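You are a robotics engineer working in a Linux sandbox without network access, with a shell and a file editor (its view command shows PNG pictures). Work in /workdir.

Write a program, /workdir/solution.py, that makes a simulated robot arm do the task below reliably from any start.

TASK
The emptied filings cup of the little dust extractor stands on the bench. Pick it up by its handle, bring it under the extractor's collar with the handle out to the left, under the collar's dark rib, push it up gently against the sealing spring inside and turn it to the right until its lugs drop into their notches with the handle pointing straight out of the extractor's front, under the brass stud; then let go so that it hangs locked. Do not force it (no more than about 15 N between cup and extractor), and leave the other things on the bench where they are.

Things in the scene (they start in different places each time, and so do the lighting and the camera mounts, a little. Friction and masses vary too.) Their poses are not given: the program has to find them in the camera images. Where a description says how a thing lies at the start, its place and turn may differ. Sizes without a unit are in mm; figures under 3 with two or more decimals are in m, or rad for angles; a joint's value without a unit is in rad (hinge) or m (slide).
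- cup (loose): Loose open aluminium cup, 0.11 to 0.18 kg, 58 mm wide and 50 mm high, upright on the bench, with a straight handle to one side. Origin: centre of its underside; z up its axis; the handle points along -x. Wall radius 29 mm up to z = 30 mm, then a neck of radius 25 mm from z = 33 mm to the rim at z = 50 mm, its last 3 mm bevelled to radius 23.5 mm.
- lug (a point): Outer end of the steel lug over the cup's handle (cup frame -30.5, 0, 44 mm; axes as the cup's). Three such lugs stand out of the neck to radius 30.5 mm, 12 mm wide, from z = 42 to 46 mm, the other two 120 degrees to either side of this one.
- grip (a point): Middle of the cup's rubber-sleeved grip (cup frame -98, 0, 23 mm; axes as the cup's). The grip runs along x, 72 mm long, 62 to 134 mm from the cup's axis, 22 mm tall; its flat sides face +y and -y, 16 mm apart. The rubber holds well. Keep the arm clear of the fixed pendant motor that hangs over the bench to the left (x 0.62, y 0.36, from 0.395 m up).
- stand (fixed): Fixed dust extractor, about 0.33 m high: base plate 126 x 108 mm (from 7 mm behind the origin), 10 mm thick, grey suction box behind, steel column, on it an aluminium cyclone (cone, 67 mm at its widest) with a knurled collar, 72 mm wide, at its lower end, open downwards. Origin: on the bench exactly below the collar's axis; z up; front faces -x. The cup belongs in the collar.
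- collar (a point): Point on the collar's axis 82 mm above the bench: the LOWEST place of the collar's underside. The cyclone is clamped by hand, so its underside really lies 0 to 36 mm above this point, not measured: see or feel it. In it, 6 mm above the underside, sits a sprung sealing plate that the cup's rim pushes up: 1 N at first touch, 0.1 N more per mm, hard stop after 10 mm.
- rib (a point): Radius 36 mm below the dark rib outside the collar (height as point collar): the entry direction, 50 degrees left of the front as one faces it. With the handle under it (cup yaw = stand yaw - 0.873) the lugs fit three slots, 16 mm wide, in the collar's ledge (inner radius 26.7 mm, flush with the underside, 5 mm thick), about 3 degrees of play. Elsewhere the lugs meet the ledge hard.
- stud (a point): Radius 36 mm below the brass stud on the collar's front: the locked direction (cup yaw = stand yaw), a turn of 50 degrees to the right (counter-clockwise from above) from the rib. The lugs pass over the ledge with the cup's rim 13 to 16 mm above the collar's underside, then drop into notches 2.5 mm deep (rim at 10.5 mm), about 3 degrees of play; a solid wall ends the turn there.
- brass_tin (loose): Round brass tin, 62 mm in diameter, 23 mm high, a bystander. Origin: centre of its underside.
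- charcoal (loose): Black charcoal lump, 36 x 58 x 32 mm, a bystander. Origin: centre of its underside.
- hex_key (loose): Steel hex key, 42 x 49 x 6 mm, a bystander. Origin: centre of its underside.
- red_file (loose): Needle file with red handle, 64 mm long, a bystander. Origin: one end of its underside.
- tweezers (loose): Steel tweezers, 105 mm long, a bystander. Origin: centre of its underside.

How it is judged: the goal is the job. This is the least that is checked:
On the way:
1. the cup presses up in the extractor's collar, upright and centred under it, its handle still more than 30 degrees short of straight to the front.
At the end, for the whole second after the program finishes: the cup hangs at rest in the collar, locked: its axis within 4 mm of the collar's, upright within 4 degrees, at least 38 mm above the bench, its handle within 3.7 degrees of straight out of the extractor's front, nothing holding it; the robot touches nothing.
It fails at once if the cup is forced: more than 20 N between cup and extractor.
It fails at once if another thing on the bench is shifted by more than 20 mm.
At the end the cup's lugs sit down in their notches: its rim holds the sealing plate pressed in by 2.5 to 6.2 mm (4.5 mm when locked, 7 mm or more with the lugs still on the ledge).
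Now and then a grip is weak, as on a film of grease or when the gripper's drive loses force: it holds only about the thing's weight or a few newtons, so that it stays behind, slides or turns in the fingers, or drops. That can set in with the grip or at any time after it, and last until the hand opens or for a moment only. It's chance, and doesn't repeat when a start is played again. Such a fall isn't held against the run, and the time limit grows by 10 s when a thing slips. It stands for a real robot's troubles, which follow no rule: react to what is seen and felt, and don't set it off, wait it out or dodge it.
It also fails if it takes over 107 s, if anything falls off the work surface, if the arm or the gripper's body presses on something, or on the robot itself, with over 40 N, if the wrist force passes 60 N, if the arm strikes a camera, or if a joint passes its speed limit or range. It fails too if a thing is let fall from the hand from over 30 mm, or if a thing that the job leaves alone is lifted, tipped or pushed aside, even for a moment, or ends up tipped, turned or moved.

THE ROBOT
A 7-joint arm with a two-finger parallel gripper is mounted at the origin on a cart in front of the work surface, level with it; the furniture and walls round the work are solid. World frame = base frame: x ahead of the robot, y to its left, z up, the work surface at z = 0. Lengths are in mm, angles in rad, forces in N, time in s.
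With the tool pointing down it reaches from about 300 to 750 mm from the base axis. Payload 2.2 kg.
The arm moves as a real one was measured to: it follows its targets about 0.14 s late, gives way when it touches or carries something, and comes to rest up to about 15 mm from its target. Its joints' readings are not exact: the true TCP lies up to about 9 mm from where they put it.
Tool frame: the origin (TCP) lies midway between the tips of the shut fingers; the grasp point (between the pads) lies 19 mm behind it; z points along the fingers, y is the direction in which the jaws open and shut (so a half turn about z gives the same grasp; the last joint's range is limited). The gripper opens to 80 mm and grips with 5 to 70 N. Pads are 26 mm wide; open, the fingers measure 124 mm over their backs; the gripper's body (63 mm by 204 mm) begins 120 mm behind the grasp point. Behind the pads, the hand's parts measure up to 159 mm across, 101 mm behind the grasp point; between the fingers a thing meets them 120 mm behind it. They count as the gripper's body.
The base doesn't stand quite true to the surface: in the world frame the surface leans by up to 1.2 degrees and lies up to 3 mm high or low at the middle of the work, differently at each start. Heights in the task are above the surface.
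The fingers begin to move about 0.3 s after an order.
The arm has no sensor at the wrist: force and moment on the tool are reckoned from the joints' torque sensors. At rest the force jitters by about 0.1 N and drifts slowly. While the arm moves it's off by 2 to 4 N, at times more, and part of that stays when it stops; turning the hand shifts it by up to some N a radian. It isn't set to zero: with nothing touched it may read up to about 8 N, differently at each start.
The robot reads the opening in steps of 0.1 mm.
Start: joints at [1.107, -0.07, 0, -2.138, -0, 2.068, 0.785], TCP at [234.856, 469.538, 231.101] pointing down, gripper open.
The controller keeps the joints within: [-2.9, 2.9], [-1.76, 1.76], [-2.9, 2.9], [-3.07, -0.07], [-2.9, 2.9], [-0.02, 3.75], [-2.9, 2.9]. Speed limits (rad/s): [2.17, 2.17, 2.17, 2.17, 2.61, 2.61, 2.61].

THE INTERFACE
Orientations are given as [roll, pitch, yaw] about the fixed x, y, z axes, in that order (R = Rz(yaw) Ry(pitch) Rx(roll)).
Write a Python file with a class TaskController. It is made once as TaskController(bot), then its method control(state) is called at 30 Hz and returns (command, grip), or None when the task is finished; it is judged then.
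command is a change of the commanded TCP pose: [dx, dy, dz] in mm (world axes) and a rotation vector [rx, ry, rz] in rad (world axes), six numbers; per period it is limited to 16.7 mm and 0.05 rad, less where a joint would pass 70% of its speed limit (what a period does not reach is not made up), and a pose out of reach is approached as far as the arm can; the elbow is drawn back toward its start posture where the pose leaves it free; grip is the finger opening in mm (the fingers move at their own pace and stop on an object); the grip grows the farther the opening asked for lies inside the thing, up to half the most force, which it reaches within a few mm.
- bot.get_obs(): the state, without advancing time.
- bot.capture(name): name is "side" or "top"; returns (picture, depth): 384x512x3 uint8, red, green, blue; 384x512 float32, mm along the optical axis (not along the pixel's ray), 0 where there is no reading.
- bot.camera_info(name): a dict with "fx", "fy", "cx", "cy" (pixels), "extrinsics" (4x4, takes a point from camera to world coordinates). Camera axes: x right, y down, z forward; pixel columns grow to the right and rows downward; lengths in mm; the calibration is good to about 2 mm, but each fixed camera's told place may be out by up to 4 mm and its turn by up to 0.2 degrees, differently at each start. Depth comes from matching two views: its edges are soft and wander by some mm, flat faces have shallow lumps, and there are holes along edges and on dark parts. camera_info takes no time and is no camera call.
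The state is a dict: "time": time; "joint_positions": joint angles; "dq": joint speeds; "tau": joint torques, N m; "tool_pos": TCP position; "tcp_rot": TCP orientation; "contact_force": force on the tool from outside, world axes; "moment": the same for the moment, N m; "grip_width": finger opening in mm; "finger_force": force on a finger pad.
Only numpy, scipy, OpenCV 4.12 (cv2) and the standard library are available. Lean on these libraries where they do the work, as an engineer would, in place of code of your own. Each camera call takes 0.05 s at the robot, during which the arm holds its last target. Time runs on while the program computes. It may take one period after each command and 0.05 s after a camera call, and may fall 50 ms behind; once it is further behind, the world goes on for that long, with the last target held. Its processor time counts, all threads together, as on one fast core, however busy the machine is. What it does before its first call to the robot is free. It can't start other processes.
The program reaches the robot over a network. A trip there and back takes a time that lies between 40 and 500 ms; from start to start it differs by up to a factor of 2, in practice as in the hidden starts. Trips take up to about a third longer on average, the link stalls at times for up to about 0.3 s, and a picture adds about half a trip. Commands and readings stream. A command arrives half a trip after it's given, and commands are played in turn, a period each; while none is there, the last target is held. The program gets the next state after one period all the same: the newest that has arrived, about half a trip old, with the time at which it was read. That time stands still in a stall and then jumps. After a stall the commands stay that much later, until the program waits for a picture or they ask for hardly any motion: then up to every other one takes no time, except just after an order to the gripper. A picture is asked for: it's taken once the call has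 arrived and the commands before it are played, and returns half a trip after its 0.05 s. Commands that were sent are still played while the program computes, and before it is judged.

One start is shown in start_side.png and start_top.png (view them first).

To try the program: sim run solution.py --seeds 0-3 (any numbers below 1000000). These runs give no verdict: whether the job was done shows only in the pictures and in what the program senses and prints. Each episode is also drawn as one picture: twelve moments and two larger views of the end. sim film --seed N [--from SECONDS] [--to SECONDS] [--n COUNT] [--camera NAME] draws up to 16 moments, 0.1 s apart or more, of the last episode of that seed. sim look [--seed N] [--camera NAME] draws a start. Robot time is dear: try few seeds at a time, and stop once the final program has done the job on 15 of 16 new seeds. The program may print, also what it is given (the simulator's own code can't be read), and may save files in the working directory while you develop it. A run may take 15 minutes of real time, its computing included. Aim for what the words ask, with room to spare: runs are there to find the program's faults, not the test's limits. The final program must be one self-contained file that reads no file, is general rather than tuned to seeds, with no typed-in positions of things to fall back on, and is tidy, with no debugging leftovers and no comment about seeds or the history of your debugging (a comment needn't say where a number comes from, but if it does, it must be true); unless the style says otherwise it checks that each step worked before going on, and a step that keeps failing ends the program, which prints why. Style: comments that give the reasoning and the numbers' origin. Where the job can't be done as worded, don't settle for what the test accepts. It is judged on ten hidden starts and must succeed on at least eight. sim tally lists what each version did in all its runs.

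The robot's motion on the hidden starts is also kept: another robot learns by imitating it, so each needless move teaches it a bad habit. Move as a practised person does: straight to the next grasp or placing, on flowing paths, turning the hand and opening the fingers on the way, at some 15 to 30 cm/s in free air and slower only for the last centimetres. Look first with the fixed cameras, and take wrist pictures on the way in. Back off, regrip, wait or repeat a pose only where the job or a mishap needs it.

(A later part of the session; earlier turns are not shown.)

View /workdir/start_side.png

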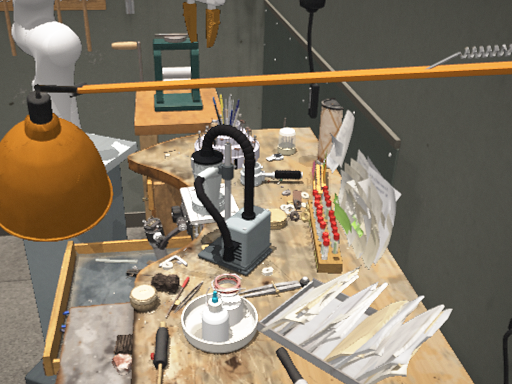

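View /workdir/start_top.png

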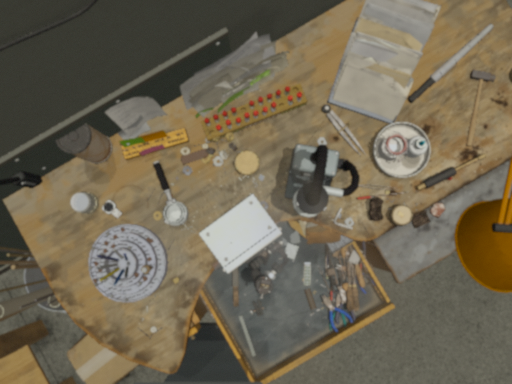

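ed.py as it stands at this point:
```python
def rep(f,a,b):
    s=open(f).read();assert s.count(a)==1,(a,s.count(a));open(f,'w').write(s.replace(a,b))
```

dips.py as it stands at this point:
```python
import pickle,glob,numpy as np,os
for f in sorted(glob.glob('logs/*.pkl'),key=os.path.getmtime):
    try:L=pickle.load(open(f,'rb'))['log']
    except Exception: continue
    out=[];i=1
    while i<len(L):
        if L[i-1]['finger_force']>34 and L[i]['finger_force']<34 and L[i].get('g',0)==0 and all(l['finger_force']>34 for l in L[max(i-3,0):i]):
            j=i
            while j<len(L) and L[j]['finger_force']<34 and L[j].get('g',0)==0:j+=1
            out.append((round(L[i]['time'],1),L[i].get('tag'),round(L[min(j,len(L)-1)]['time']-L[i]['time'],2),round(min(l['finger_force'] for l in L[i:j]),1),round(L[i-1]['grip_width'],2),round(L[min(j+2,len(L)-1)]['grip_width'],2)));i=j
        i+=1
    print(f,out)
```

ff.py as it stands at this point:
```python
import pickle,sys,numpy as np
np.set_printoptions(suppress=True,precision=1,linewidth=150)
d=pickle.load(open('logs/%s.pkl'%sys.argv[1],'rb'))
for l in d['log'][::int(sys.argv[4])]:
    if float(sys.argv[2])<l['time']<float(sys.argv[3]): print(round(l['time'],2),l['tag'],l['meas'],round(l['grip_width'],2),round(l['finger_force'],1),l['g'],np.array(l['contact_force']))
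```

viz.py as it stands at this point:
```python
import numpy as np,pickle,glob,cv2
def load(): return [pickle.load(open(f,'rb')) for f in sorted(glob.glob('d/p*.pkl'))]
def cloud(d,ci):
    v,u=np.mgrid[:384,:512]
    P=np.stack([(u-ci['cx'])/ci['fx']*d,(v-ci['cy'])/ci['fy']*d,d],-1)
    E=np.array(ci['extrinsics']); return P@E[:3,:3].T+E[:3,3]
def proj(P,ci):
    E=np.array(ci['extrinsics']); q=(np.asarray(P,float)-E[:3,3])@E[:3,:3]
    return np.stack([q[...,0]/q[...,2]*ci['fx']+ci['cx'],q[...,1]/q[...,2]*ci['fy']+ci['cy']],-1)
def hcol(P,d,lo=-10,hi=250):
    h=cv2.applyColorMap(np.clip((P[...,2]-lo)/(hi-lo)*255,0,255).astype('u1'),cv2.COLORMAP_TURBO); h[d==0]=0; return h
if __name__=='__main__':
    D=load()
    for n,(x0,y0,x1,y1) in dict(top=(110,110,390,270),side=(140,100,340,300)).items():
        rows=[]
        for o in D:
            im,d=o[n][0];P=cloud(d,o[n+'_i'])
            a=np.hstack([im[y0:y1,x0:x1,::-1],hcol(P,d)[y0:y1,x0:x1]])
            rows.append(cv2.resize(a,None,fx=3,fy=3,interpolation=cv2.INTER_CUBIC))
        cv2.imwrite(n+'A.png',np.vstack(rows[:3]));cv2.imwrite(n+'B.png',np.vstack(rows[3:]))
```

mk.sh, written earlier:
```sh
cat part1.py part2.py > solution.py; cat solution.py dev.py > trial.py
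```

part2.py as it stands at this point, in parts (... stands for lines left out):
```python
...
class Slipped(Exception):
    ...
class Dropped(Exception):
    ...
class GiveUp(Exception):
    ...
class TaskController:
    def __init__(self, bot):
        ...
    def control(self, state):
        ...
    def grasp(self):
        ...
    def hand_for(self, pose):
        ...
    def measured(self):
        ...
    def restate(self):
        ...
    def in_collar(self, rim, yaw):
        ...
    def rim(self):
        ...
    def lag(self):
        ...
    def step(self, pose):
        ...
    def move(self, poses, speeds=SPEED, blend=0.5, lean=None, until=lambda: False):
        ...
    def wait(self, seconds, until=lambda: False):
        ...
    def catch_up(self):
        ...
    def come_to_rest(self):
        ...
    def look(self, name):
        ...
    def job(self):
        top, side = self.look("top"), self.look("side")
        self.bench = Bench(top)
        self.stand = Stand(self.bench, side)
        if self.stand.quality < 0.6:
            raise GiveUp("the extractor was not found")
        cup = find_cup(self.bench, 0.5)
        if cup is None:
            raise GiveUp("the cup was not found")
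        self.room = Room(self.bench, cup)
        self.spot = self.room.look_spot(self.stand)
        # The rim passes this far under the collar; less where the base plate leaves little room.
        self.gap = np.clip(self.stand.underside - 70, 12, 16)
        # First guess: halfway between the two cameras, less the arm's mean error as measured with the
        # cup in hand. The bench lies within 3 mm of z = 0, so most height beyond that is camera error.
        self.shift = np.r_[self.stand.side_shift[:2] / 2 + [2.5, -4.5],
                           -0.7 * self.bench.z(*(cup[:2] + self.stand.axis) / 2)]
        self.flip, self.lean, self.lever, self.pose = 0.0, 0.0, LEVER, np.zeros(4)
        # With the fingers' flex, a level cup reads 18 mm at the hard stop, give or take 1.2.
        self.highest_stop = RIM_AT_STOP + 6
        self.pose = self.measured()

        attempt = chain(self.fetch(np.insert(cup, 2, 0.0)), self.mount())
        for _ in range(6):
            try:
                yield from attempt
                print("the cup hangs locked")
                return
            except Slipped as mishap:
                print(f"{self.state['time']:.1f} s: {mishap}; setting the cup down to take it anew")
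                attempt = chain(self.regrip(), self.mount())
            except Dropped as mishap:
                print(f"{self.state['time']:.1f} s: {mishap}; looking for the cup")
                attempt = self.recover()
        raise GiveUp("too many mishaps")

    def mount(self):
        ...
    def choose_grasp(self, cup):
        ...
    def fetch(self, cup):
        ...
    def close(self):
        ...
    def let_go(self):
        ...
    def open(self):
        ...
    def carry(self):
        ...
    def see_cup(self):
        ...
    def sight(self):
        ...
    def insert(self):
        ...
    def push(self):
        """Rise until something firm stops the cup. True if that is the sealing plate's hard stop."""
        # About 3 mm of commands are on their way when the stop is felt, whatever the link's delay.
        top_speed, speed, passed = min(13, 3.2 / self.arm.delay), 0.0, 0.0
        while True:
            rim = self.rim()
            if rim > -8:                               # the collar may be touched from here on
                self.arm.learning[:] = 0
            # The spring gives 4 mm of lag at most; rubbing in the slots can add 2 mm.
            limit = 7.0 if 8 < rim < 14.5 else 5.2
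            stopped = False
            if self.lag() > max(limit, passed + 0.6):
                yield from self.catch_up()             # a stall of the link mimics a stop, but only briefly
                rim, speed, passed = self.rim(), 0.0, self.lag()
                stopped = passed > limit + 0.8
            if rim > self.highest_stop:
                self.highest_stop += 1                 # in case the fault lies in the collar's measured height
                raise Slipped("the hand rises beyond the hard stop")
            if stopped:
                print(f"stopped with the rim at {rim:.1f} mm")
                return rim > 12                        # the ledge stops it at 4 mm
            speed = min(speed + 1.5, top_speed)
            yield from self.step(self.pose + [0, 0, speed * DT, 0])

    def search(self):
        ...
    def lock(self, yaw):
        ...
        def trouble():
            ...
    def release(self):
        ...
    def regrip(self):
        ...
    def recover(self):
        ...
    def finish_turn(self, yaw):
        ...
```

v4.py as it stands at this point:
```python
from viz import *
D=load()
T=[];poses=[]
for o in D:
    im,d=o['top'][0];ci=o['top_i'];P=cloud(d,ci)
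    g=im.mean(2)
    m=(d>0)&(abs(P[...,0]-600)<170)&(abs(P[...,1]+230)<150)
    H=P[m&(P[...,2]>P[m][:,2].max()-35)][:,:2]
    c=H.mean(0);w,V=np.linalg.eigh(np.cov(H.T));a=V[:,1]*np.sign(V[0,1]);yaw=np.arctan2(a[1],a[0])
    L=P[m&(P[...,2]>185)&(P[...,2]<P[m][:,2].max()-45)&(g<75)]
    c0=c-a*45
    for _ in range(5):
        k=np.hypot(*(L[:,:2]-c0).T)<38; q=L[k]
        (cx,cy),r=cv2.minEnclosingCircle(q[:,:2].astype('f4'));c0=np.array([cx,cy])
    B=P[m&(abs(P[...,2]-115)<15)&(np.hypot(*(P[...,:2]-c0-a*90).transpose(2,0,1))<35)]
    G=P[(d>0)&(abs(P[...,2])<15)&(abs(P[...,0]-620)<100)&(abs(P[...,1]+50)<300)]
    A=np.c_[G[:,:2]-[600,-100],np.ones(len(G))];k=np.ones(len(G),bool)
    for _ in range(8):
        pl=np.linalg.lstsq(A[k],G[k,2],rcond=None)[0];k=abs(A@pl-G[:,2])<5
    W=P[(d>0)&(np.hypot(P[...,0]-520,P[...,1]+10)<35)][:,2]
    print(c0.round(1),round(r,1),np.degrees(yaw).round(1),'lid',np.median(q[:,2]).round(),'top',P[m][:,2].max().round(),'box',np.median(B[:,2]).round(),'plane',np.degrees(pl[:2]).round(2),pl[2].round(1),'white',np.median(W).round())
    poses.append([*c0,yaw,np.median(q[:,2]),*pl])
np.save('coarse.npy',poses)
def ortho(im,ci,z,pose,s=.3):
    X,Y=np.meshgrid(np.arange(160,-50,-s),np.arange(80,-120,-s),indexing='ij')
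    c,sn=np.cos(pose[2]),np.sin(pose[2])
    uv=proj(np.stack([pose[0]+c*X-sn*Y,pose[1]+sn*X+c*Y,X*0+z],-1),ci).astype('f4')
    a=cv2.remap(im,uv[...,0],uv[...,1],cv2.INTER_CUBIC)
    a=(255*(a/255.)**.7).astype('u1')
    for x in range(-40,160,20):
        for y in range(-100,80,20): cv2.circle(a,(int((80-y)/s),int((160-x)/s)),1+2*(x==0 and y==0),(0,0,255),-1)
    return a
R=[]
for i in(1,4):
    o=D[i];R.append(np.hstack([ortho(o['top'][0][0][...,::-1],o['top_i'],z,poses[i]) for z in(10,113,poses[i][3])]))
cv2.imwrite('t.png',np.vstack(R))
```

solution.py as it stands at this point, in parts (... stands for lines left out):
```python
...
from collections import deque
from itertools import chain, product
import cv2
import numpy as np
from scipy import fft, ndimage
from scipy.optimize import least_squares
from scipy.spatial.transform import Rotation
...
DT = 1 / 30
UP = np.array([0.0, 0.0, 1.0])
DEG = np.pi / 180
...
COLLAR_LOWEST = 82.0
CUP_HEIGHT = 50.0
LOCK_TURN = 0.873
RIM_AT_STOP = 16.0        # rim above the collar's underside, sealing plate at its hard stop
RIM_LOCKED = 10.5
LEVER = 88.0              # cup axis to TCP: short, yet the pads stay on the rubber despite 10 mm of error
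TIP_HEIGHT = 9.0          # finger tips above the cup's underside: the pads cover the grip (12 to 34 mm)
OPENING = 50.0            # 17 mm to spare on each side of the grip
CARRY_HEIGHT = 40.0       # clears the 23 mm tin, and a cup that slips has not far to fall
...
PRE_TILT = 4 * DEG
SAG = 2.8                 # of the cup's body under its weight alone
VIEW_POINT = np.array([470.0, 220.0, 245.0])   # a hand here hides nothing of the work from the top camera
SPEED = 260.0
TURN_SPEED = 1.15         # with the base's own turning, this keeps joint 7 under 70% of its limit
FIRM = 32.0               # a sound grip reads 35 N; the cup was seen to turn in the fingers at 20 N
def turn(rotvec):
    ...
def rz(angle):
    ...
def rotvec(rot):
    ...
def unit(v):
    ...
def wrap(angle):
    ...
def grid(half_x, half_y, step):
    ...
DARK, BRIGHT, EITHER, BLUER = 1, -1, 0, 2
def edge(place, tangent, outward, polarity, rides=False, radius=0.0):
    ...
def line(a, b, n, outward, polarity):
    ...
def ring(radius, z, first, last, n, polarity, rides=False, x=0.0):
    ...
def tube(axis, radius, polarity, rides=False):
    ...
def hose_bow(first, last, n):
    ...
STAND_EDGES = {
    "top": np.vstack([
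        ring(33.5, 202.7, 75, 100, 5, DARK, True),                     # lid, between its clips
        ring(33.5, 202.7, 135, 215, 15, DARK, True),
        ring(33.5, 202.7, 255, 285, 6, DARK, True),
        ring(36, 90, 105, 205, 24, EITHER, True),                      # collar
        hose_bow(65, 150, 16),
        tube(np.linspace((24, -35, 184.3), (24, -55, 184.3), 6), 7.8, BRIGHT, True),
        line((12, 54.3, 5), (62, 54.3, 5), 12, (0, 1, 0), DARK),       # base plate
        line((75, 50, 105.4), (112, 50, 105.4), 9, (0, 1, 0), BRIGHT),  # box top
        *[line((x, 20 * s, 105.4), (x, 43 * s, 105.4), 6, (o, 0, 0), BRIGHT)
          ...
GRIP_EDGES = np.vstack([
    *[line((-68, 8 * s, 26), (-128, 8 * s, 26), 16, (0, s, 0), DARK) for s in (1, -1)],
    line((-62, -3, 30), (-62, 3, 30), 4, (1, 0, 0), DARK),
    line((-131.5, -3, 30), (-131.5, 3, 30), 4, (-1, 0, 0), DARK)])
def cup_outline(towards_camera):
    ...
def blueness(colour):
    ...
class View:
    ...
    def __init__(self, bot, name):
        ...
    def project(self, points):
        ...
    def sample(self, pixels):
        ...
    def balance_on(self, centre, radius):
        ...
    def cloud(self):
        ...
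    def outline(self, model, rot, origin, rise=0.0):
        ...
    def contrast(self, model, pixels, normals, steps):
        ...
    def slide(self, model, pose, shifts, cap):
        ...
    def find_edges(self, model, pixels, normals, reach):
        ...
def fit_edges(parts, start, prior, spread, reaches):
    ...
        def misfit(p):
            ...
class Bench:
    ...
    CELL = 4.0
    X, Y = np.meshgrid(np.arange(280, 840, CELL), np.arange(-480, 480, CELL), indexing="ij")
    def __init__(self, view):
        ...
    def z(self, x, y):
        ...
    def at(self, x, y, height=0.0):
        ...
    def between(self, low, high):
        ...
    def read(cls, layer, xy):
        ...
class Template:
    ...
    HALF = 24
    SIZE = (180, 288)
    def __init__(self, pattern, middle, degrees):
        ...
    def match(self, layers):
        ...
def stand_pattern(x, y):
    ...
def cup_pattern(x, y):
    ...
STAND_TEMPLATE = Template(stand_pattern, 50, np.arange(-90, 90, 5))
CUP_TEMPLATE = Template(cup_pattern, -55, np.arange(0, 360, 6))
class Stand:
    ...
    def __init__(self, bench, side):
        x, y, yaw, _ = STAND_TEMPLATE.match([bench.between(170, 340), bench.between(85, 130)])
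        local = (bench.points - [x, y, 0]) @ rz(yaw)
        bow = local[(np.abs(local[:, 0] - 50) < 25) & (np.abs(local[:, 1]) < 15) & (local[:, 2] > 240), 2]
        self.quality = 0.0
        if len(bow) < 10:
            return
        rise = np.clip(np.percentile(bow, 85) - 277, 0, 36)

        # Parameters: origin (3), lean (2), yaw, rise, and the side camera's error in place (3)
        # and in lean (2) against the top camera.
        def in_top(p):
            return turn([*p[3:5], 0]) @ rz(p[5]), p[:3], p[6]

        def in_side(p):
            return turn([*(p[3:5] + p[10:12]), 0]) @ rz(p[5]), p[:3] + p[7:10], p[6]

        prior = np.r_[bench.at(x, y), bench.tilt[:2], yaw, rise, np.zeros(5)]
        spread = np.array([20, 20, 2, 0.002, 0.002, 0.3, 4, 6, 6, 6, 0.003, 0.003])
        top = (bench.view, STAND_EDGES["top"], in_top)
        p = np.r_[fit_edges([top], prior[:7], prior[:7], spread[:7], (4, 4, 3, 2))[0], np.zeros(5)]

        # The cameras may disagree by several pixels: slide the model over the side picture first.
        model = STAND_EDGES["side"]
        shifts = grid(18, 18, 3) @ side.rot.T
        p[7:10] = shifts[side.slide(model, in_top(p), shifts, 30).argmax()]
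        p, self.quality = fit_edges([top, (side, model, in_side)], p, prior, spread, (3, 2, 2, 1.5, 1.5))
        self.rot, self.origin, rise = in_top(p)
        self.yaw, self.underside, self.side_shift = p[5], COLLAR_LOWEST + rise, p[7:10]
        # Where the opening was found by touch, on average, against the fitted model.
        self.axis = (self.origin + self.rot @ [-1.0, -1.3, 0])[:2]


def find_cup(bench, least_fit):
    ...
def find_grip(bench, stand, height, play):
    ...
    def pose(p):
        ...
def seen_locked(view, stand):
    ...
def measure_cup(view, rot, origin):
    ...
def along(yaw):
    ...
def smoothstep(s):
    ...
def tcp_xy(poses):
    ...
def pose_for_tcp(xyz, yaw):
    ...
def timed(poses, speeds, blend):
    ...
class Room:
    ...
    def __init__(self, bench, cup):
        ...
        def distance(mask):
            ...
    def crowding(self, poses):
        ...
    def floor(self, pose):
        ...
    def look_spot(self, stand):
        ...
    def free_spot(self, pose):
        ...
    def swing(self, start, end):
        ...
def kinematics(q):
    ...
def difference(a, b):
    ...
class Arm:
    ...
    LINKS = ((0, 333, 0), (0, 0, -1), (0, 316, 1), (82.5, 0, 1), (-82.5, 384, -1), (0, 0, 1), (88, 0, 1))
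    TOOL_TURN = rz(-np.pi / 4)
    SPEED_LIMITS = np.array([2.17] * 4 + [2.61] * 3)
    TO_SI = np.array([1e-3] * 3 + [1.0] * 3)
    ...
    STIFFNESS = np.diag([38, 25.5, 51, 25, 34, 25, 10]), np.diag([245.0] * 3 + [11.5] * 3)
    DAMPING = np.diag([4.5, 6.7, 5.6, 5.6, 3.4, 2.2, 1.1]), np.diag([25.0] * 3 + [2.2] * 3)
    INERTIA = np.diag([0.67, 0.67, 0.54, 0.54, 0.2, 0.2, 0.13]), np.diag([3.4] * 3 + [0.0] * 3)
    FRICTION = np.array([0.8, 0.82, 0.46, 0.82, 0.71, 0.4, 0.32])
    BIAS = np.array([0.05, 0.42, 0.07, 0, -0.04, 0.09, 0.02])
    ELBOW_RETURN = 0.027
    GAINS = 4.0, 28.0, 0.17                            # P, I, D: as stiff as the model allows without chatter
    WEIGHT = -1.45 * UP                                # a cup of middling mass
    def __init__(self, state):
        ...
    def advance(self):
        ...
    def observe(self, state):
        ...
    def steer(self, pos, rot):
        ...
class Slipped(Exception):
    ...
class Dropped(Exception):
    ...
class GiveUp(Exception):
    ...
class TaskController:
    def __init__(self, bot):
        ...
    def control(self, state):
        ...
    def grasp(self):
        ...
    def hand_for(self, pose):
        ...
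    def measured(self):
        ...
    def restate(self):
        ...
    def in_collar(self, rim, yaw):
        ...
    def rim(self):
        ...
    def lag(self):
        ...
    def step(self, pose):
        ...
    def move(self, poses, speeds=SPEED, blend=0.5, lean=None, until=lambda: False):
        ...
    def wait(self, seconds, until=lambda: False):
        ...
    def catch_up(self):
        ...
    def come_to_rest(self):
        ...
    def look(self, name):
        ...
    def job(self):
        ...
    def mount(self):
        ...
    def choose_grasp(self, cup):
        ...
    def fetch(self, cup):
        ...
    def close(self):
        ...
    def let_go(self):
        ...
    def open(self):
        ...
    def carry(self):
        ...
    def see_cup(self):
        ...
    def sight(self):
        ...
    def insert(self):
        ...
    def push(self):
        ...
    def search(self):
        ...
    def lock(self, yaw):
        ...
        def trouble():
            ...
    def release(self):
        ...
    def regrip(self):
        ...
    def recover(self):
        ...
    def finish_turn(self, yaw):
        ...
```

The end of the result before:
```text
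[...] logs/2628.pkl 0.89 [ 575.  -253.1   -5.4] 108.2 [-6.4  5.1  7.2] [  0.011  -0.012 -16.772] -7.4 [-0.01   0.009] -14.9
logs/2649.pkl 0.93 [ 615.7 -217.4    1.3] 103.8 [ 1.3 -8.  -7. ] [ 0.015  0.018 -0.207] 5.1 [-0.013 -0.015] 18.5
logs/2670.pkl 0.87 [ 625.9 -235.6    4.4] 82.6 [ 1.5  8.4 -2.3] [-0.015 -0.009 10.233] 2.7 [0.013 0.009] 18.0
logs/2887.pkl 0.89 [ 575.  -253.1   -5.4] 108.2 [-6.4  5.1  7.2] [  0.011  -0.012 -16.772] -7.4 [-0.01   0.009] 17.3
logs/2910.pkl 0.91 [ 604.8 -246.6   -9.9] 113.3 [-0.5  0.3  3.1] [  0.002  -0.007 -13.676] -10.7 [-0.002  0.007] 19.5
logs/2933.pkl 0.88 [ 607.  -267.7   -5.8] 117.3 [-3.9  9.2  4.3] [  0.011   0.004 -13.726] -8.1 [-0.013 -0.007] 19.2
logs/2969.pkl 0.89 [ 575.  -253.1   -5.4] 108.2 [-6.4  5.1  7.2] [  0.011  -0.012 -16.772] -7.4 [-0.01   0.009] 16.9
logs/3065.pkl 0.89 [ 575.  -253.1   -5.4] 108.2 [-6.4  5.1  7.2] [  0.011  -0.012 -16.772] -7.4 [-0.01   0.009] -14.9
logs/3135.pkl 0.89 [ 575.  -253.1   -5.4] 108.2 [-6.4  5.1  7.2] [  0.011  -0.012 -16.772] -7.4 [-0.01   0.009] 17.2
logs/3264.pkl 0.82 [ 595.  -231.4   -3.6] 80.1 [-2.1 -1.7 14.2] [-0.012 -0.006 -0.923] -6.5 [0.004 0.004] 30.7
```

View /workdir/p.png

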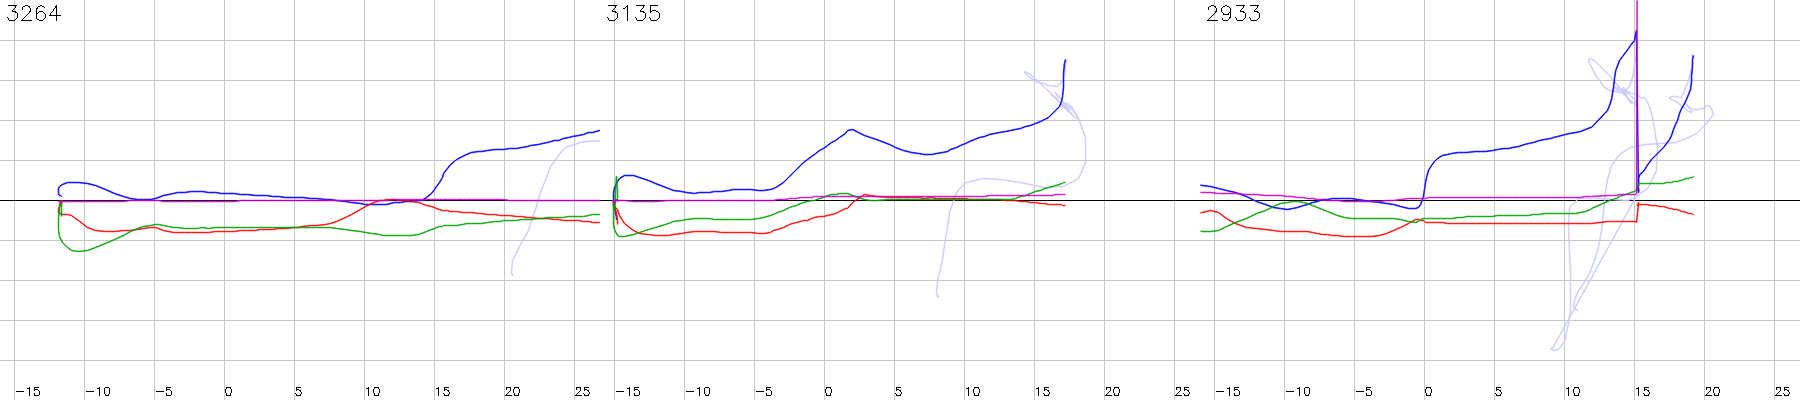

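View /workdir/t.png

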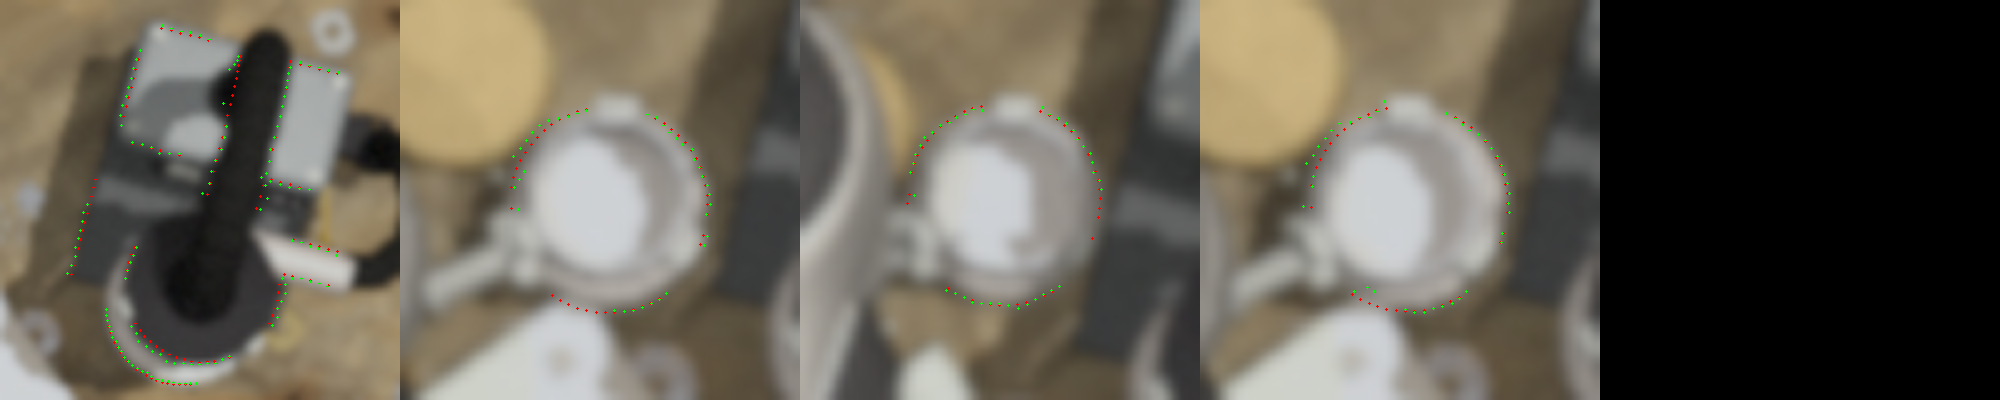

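```bash
cd /workdir; cat tv.py; cat > sf.py <<'E'
import pickle,sys,glob,os,time
from tv import over
from solution import *
np.set_printoptions(suppress=True,precision=1,linewidth=150)
T=[];seen=set()
for f in ['logs/%s.pkl'%a for a in sys.argv[1:]] or sorted(glob.glob('logs/*.pkl'),key=os.path.getmtime)[::-1]:
    o=pickle.load(open(f,'rb'));V=[]
    try:
      for n,d,st,m in o['pics'][:2]:
        v=View.__new__(View);v.__dict__.update(d);V.append(v)
      key=tuple(V[0].eye.round(2));V[0].image
    except Exception: continue
    if key in seen:continue
    seen.add(key)
    b=Bench(V[0]);t=time.time();s=Stand(b,V[1]);t=time.time()-t
    local=(b.points-[*s.origin[:2],0])@rz(s.yaw)
    bow = local[(np.abs(local[:, 0] - 50) < 25) & (np.abs(local[:, 1]) < 15) & (local[:, 2] > 240), 2]
    P=[l for l in o['log'] if l.get('tag')=='push']
    print(f,round(s.quality,2),s.origin,round(s.underside,1),'bow',round(np.percentile(bow,85)-277+82,1),len(bow),s.side_shift,'stop',P and round(P[-1]['meas'][2]+50-s.underside,1),round(t,2))
    if sys.argv[1:]:T.append(over(V[1],STAND_EDGES['side'],(s.rot,s.origin+s.side_shift,s.underside-82),85,5))
if T:cv2.imwrite('t.png',np.hstack(T))
E
python sf.py 3264 3135; python sf.py
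```

View /workdir/t.png

```text
import os;os.environ['OMP_NUM_THREADS']='1';os.environ['OPENBLAS_NUM_THREADS']='1'
from vision import *
import viz,time
np.set_printoptions(suppress=True,linewidth=170)
class B:
    def __init__(s,o):s.o=o
    def capture(s,n):return s.o[n][0]
    def camera_info(s,n):return s.o[n+'_i']
def over(v,model,pose,w=40,S=5):
    uv,n=v.outline(model,*pose);q,ww=v.find_edges(model,uv,n,1.5);c=((uv.max(0)+uv.min(0))/2).astype(int)-w
    a=cv2.resize(v.image[c[1]:c[1]+2*w,c[0]:c[0]+2*w,::-1],None,fx=S,fy=S,interpolation=cv2.INTER_CUBIC).clip(0,255).astype('u1').copy()
    for x,y,k in zip(uv,q,ww):
        cv2.circle(a,tuple(((x-c+.5)*S).astype(int).tolist()),1,(0,0,255),-1)
        if k>.3:cv2.circle(a,tuple(((y-c+.5)*S).astype(int).tolist()),1,(0,255,0),-1)
    return a
if __name__=='__main__':
  P=np.load('P.npy');T=[];R=[]
  for o,p in zip(viz.load(),P):
    t=time.process_time();v=View(B(o),'top');s=View(B(o),'side');b=Bench(v);t1=time.process_time();st=Stand(b,s);t2=time.process_time();c,sc,q,m=find_cup(b);t3=time.process_time()
    print(np.round([t1-t,t2-t1,t3-t2],2),(st.origin-p[:3]).round(1),np.degrees(st.yaw-p[3]).round(2),(st.underside-82-p[6]).round(1),(st.underside-82-st.rise0).round(1),st.quality.round(2),st.side_shift.round(1),'| cup',c[:2].round(),np.degrees(c[2]).round(),round(sc,2),q.round(2))
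    pose=(b.rot@rz(c[2]),b.at(c[0],c[1]));T.append(over(v,m,pose))
    uv,n=v.outline(m,*pose);R.append(((v.find_edges(m,uv,n,1.5)[0]-uv)*n).sum(1))
  print(np.median(R,0).round(1),np.std(R,0).round(1))
  cv2.imwrite('t.png',np.vstack([np.hstack(T[i:i+5]) for i in range(0,20,5)]))
logs/3264.pkl 0.82 [ 595.  -231.4   -3.6] 80.1 bow 92.1 138 [-2.1 -1.7 14.2] stop 30.7 0.18
logs/3135.pkl 0.89 [ 575.  -253.1   -5.4] 108.2 bow 110.0 144 [-6.4  5.1  7.2] stop 17.2 0.17
logs/3264.pkl 0.82 [ 595.  -231.4   -3.6] 80.1 bow 92.1 138 [-2.1 -1.7 14.2] stop 30.7 0.27
logs/3135.pkl 0.89 [ 575.  -253.1   -5.4] 108.2 bow 110.0 144 [-6.4  5.1  7.2] stop 17.2 0.26
logs/2933.pkl 0.88 [ 607.  -267.7   -5.8] 117.3 bow 118.8 131 [-3.9  9.2  4.3] stop 19.2 0.19
logs/2910.pkl 0.91 [ 604.8 -246.6   -9.9] 113.3 bow 115.1 175 [-0.5  0.3  3.1] stop 19.5 0.19
logs/2670.pkl 0.87 [ 625.9 -235.6    4.4] 82.6 bow 82.0 177 [ 1.5  8.4 -2.3] stop 18.0 0.19
logs/2649.pkl 0.93 [ 615.7 -217.4    1.3] 103.8 bow 103.6 167 [ 1.3 -8.  -7. ] stop 18.5 0.19
logs/2603.pkl 0.9 [ 603.2 -240.9    1.8] 99.9 bow 97.9 187 [-1.5  2.6 -0.5] stop 18.9 0.18
logs/2582.pkl 0.85 [ 634.5 -225.2    4.5] 105.7 bow 103.0 170 [-8.5 -0.3 -5.5] stop 18.6 0.18
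logs/2561.pkl 0.79 [ 624.7 -249.6    1.4] 98.3 bow 98.4 168 [ 1.7  4.7 -3.9] stop 17.1 0.18
logs/2443.pkl 0.88 [ 619.8 -263.4   -1. ] 91.1 bow 91.9 204 [-0.9 -3.2 -2.5] stop 16.3 0.28
logs/2439.pkl 0.87 [ 629.8 -229.6    0.5] 117.1 bow 113.4 231 [ 2.6 -0.9 -4.2] stop 17.3 0.24
logs/2441.pkl 0.9 [ 641.9 -201.7   -0.4] 86.0 bow 86.1 181 [-3.4  1.1  2.6] stop 18.7 0.22
logs/2442.pkl 0.88 [ 595.6 -242.    -4.4] 106.4 bow 109.6 185 [-1.1 -3.6  1.6] stop 17.6 0.2
logs/2188.pkl 0.86 [ 587.9 -257.8   -6.6] 118.5 bow 118.1 228 [-4.9 -1.1 10.3] stop 17.6 0.18
logs/2164.pkl 0.9 [ 575.8 -239.3   -1.4] 103.6 bow 103.9 200 [-0.2  1.3 -3.6] stop 19.5 0.18
logs/2167.pkl 0.91 [ 589.9 -231.6    2.4] 105.5 bow 105.3 203 [ 0.7  2.7 -1.6] stop 17.0 0.2
logs/2135.pkl 0.92 [ 624.2 -246.    -0.9] 96.4 bow 94.1 146 [-5.5  2.4  0.2] stop 18.2 0.18
logs/1983.pkl 0.89 [ 572.6 -241.    -6.1] 88.5 bow 88.6 174 [4.1 3.2 4.8] stop 17.5 0.21
logs/1980.pkl 0.84 [ 562.6 -251.4    4.9] 101.5 bow 100.0 164 [-1.1  1.   0.3] stop 19.2 0.31
logs/1947.pkl 0.89 [ 580.6 -257.7   -0.2] 108.4 bow 107.7 184 [-10.1   1.2   1.1] stop 17.7 0.18
logs/1946.pkl 0.9 [ 616.  -201.    -0.8] 84.9 bow 82.6 129 [-1.9  2.1  0.2] stop 18.1 0.18
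logs/1944.pkl 0.86 [ 619.3 -246.3   -0.6] 86.6 bow 87.3 186 [ 3.1  2.7 -4.7] stop 14.7 0.18
logs/1755.pkl 0.87 [ 613.2 -239.    -0.6] 95.1 bow 92.0 180 [-5.5  3.9 -2.3] stop 12.4 0.18
logs/1730.pkl 0.92 [ 618.6 -238.6    0.5] 118.1 bow 120.6 241 [1.  7.4 0.4] stop 17.5 0.26
logs/1724.pkl 0.93 [ 592.4 -218.4   -3. ] 105.4 bow 107.2 201 [ 2.  -1.4  5.9] stop 17.8 0.19
logs/1632.pkl 0.86 [ 594.3 -242.2   -2.6] 94.7 bow 96.9 280 [ 3.6 -3.   1. ] stop 36.9 0.19
```

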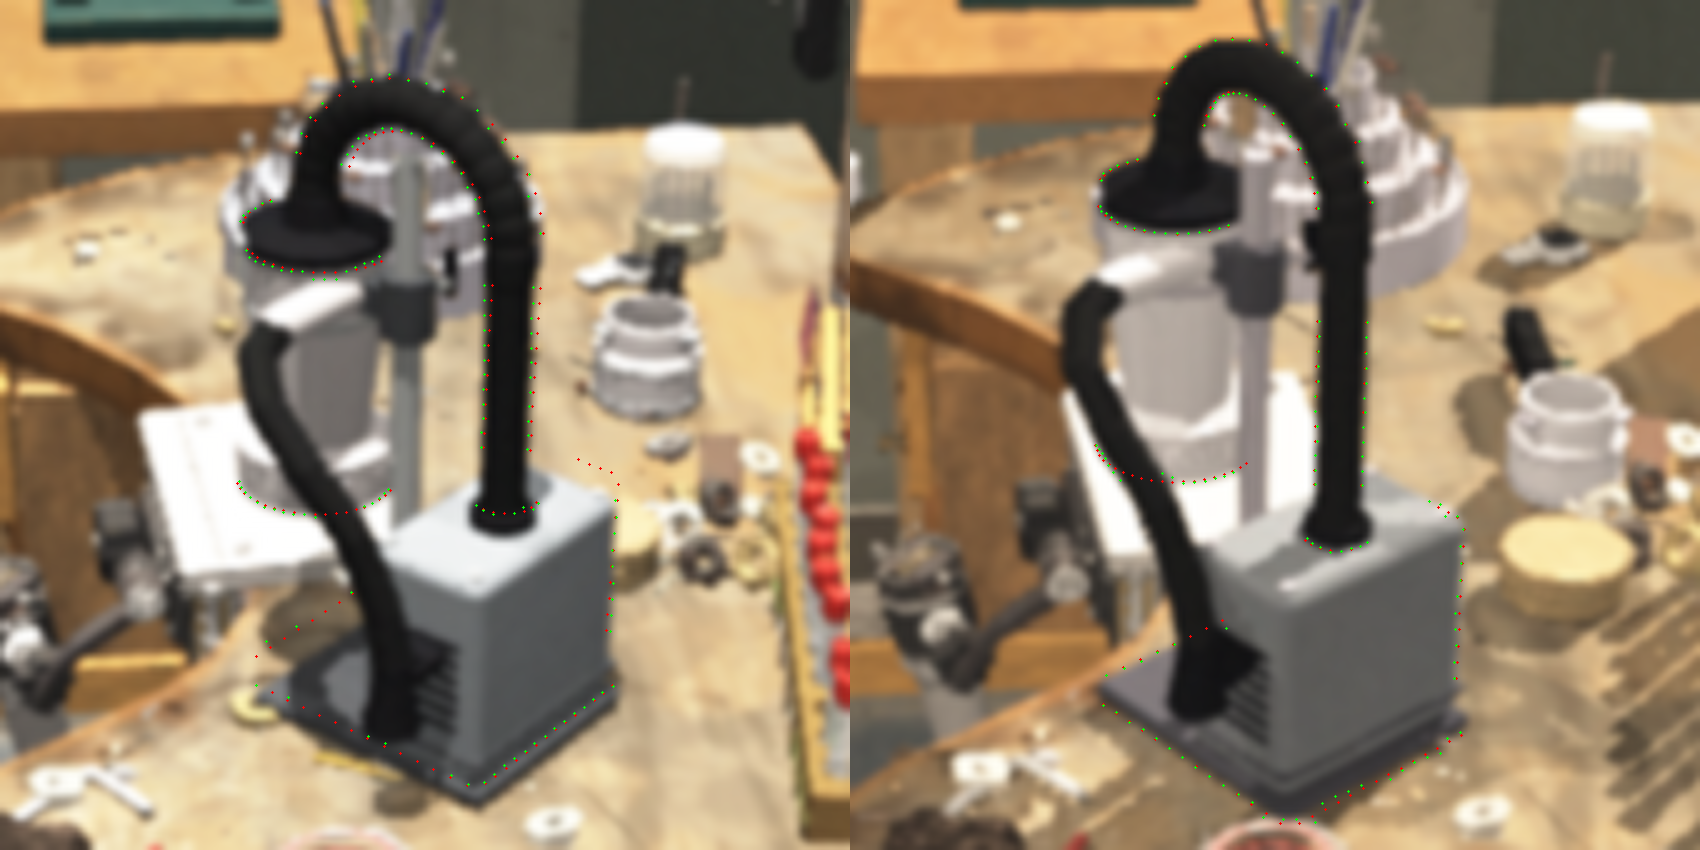

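```bash
cd /workdir; cat > e4.py <<'E'
from ed import rep
rep('part1.py','''        rise = np.clip(np.percentile(bow, 85) - 277, 0, 36)
''','''        rise = np.clip(np.percentile(bow, 85) - 277, 0, 36)   # by the hose's top; agrees with touch to 4 mm
''')
rep('part1.py','0.002, 0.002, 0.3, 4, 6,','0.002, 0.002, 0.3, 2, 6,')
rep('part1.py','''        top = (bench.view, STAND_EDGES["top"], in_top)
        p = np.r_[fit_edges([top], prior[:7], prior[:7], spread[:7], (4, 4, 3, 2))[0], np.zeros(5)]
''','''
        # Edges seen from above say little about the rise, so it stays at the depth's value at first.
        first = (bench.view, STAND_EDGES["top"], lambda p: in_top(np.r_[p, rise]))
        p = np.r_[fit_edges([first], prior[:6], prior[:6], spread[:6], (4, 4, 3, 2))[0], prior[6:]]
''')
rep('part1.py','''        p, self.quality = fit_edges([top, (side, model, in_side)], p, prior, spread, (3, 2, 2, 1.5, 1.5))
''','''        p, self.quality = fit_edges([(bench.view, STAND_EDGES["top"], in_top), (side, model, in_side)],
                                    p, prior, spread, (3, 2, 2, 1.5, 1.5))
''')
rep('part2.py','''                self.highest_stop += 1                 # in case the fault lies in the collar's measured height
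''','''                # If a fresh grip rises as far again, the collar is higher than it looked: then trust the feel.
                self.highest_stop += 10
''')
E
python e4.py; sh mk.sh; python sf.py
```

```text
logs/3264.pkl 0.86 [ 594.6 -230.7   -4.7] 92.6 bow 92.1 139 [ 0.3 -4.6  3.8] stop 18.2 0.27
logs/3135.pkl 0.89 [ 575.  -253.1   -5.5] 108.6 bow 110.0 144 [-6.9  6.3  6.3] stop 16.8 0.18
logs/2933.pkl 0.88 [ 607.  -267.8   -5.8] 117.3 bow 118.8 131 [-3.9  9.3  4.3] stop 19.2 0.18
logs/2910.pkl 0.91 [ 604.8 -246.6   -9.8] 113.5 bow 115.1 175 [-0.6  0.5  2.8] stop 19.3 0.17
logs/2670.pkl 0.87 [ 625.9 -235.6    4.5] 83.1 bow 82.0 177 [ 1.6  8.  -2.6] stop 17.6 0.18
logs/2649.pkl 0.93 [ 615.7 -217.4    1.2] 103.8 bow 103.6 167 [ 1.3 -8.  -6.9] stop 18.5 0.2
logs/2603.pkl 0.89 [ 603.1 -240.9    1.8] 99.8 bow 97.9 187 [-1.4  2.3 -0.3] stop 19.0 0.18
logs/2582.pkl 0.85 [ 634.5 -225.2    4.3] 105.5 bow 103.0 170 [-8.3 -0.8 -4.8] stop 18.8 0.17
logs/2561.pkl 0.78 [ 624.7 -249.6    1.5] 98.2 bow 98.4 168 [ 1.8  4.4 -3.7] stop 17.2 0.19
logs/2443.pkl 0.87 [ 619.8 -263.4   -1.1] 91.1 bow 91.9 204 [-1.  -2.8 -2.7] stop 16.3 0.18
logs/2439.pkl 0.86 [ 629.8 -229.7    0.5] 116.2 bow 113.4 231 [ 2.5 -1.  -3.3] stop 18.2 0.18
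logs/2441.pkl 0.9 [ 641.9 -201.7   -0.3] 86.0 bow 86.1 181 [-3.3  0.7  2.8] stop 18.7 0.19
logs/2442.pkl 0.88 [ 595.6 -242.    -4.5] 106.6 bow 109.6 185 [-1.2 -3.1  1.2] stop 17.4 0.18
logs/2188.pkl 0.85 [ 587.9 -257.8   -6.7] 118.5 bow 118.1 228 [-4.8 -1.3 10.4] stop 17.6 0.17
logs/2164.pkl 0.91 [ 575.8 -239.2   -1.5] 103.6 bow 103.9 200 [-0.2  1.5 -3.8] stop 19.4 0.17
logs/2167.pkl 0.91 [ 589.9 -231.5    2.4] 105.5 bow 105.3 203 [ 0.6  2.9 -1.7] stop 17.0 0.17
logs/2135.pkl 0.91 [ 624.3 -246.    -0.9] 96.1 bow 94.1 146 [-5.5  2.   0.6] stop 18.5 0.17
logs/1983.pkl 0.89 [ 572.5 -241.    -6.1] 88.5 bow 88.6 174 [4.  3.4 4.8] stop 17.5 0.17
logs/1980.pkl 0.85 [ 562.6 -251.4    4.9] 101.4 bow 100.0 164 [-0.9  0.7  0.4] stop 19.3 0.17
logs/1947.pkl 0.89 [ 580.6 -257.7   -0.2] 108.4 bow 107.7 184 [-10.2   1.3   1.1] stop 17.8 0.17
logs/1946.pkl 0.91 [ 616.  -201.    -0.7] 84.8 bow 82.6 129 [-1.9  2.1  0.2] stop 18.2 0.17
logs/1944.pkl 0.87 [ 619.3 -246.4   -0.8] 86.6 bow 87.3 186 [ 3.1  2.9 -4.6] stop 14.6 0.17
logs/1755.pkl 0.87 [ 613.2 -239.    -0.6] 94.9 bow 92.0 180 [-5.3  3.5 -2. ] stop 12.6 0.17
logs/1730.pkl 0.92 [ 618.6 -238.6    0.2] 118.2 bow 120.6 241 [1.  7.5 0.6] stop 17.4 0.17
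logs/1724.pkl 0.94 [ 592.4 -218.4   -3.2] 105.5 bow 107.2 201 [ 1.9 -1.   5.7] stop 17.7 0.18
logs/1632.pkl 0.86 [ 594.3 -242.2   -2.6] 94.8 bow 96.9 280 [ 3.4 -2.6  0.7] stop 36.7 0.17
```

```bash
cd /workdir; cat > e5.py <<'E'
from ed import rep
rep('part1.py',"# by the hose's top; agrees with touch to 4 mm","# by the hose's top, good to about 3 mm")
rep('part2.py',"for _ in range(6):","for _ in range(8):")
E
python e5.py; sh mk.sh; python dips.py | tail -3; python ff.py 3264 4.6 7.6 3; python - <<'E'
import viz,numpy as np
from solution import *
class B:
    def __init__(s,o):s.o=o
    def capture(s,n):return s.o[n][0]
    def camera_info(s,n):return s.o[n+'_i']
P=np.load('P.npy');np.set_printoptions(suppress=True,precision=1)
for o,p in zip(viz.load(),P):
    b=Bench(View(B(o),'top'));s=Stand(b,View(B(o),'side'));print(round(s.quality,2),s.origin-p[:3],round(np.degrees(s.yaw-p[3]),1),round(s.underside-82-p[6],1),s.side_shift)
E
```

```text
logs/3065.pkl [(9.3, 'regrip', 1.27, 0.0, 13.94, 1.31)]
logs/3135.pkl [(9.4, 'regrip', 1.26, 0.0, 13.84, 1.52)]
logs/3264.pkl []
4.69 close [645.4  77.7  -2.    5. ] 49.29 0.0 0.0 [-0.2 -4.8 -0.5]
4.8 close [645.9  77.8  -2.1   5. ] 40.7 0.0 0.0 [-0.3 -4.7  0.1]
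4.89 close [646.1  77.9  -2.    5. ] 31.82 0.0 0.0 [-0.7 -4.4 -0.2]
4.99 close [645.9  78.1  -1.7   5. ] 21.82 0.0 0.0 [-0.6 -4.3 -0.4]
5.09 carry [646.   78.3  -0.    5. ] 13.94 35.0 0.0 [-0.6 -5.   0.6]
5.19 carry [646.1  78.3   0.2   5. ] 13.94 35.0 0.0 [ 0.3 -6.1  0.4]
5.29 carry [646.1  78.3   0.1   5. ] 13.53 35.0 0.0 [ 0.2 -6.3  0.7]
5.39 carry [646.2  78.2  -0.    5. ] 13.53 35.0 0.0 [ 0.2 -6.5  1. ]
5.49 carry [646.5  78.2   0.7   5. ] 13.53 35.0 0.0 [-0.6 -5.9 -1.8]
5.58 carry [647.3  78.2   3.2   5. ] 13.53 35.0 0.0 [ 0.3 -6.  -2.6]
5.69 carry [646.7  77.7   9.1   5. ] 13.53 35.0 0.0 [-1.2 -3.4 -3. ]
5.79 carry [645.9  77.1  19.5   5. ] 13.53 35.0 0.0 [ 0.2 -5.2 -2.5]
5.89 carry [641.8  73.3  31.9   5. ] 13.53 35.0 0.0 [ 1.1 -3.8 -1.5]
5.99 carry [630.   61.7  40.8   5. ] 13.53 35.0 0.0 [ 0.2 -4.1 -1.2]
6.1 carry [613.9  43.4  43.1   5. ] 13.53 35.0 0.0 [-0.4 -5.3 -0.6]
6.18 carry [600.8  27.8  41.6   5. ] 13.53 35.0 0.0 [-0.3 -4.4 -1.8]
6.29 carry [588.9   9.1  40.5   5. ] 13.53 35.0 0.0 [-0.3 -5.7 -2.9]
6.38 carry [584.4  -6.3  41.    5. ] 13.53 35.0 0.0 [ 0.6 -4.5 -2.5]
6.49 carry [582.7 -26.5  41.2   5.1] 13.53 35.0 0.0 [-1.6 -5.2 -1.5]
6.59 carry [584.1 -47.   40.3   5.1] 13.53 35.0 0.0 [-1.3 -5.1 -2.5]
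6.69 carry [588.  -67.7  40.9   5.1] 13.53 35.0 0.0 [-0.8 -5.4 -1.3]
6.79 carry [594.8 -87.5  41.6   5.1] 13.53 35.0 0.0 [-2.4 -3.8 -2.5]
6.89 carry [ 608.9 -106.5   41.5    5.1] 13.53 35.0 0.0 [-1.  -6.4 -0.8]
6.99 carry [ 622.6 -124.3   39.     5.2] 13.53 35.0 0.0 [-3.  -5.5 -2.8]
7.09 carry [ 633.2 -138.2   36.1    5.2] 13.53 35.0 0.0 [-0.5 -5.5 -0.9]
7.58 regrip [ 636.7 -147.4   33.     5.2] 13.53 35.0 0.0 [-2.9 -5.5 -2.7]
0.88 [ 0.1  0.1 -0.2] 0.1 0.2 [ 3.3 -2.5  0.5]
0.88 [ 0.2 -0.3  0.1] 0.0 0.2 [ 3.1  2.7 -4.6]
0.83 [ 0.  -0.1 -0.2] 0.1 0.1 [-4.8  6.9 -2.7]
0.88 [ 0.3 -0.3 -0. ] 0.2 0.8 [-3.4  3.8 -4.7]
0.94 [ 0.3  0.  -1.1] -0.1 0.2 [ 2.  -1.2  5.7]
0.91 [ 0.3 -0.1 -0.7] -0.1 0.0 [-1.9  2.1  0.2]
0.92 [ 0.4 -0.1 -1.1] -0.1 0.1 [1.  7.5 0.6]
0.86 [ 0.3 -0.2  0. ] 0.0 -0.8 [ 2.5 -1.  -3.3]
0.89 [ 0.3 -0.1 -0.5] -0.0 0.1 [-10.2   1.3   1.1]
0.87 [ 0.1 -0.  -0.2] 0.0 -0.1 [-5.3  3.4 -1.8]
0.85 [ 0.1 -0.1 -0.4] -0.1 -0.2 [-0.9  0.7  0.4]
0.89 [ 0.1 -0.1 -0.1] -0.1 0.0 [4.  3.4 4.8]
0.91 [0.1 0.2 0.2] -0.0 -0.2 [-5.5  2.   0.6]
0.9 [-0.1  0.1 -0.2] -0.1 -0.1 [-3.3  0.7  2.8]
0.88 [-0.1 -0.3 -0.6] 0.2 0.6 [-1.2 -3.1  1.2]
0.91 [ 0.1 -0.4 -0.5] 0.0 0.2 [-0.2  1.5 -3.8]
0.87 [0.  0.  0.1] -0.0 -0.0 [-1.  -2.8 -2.7]
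0.91 [ 0.2  0.2 -0.4] -0.1 0.1 [ 0.6  2.9 -1.7]
0.85 [ 0.5 -0.1  0.1] -0.1 1.6 [-4.8 -1.3 10.4]
0.88 [ 0.2  0.1 -0.5] -0.1 0.1 [-2.8 -3.2  3.8]
```

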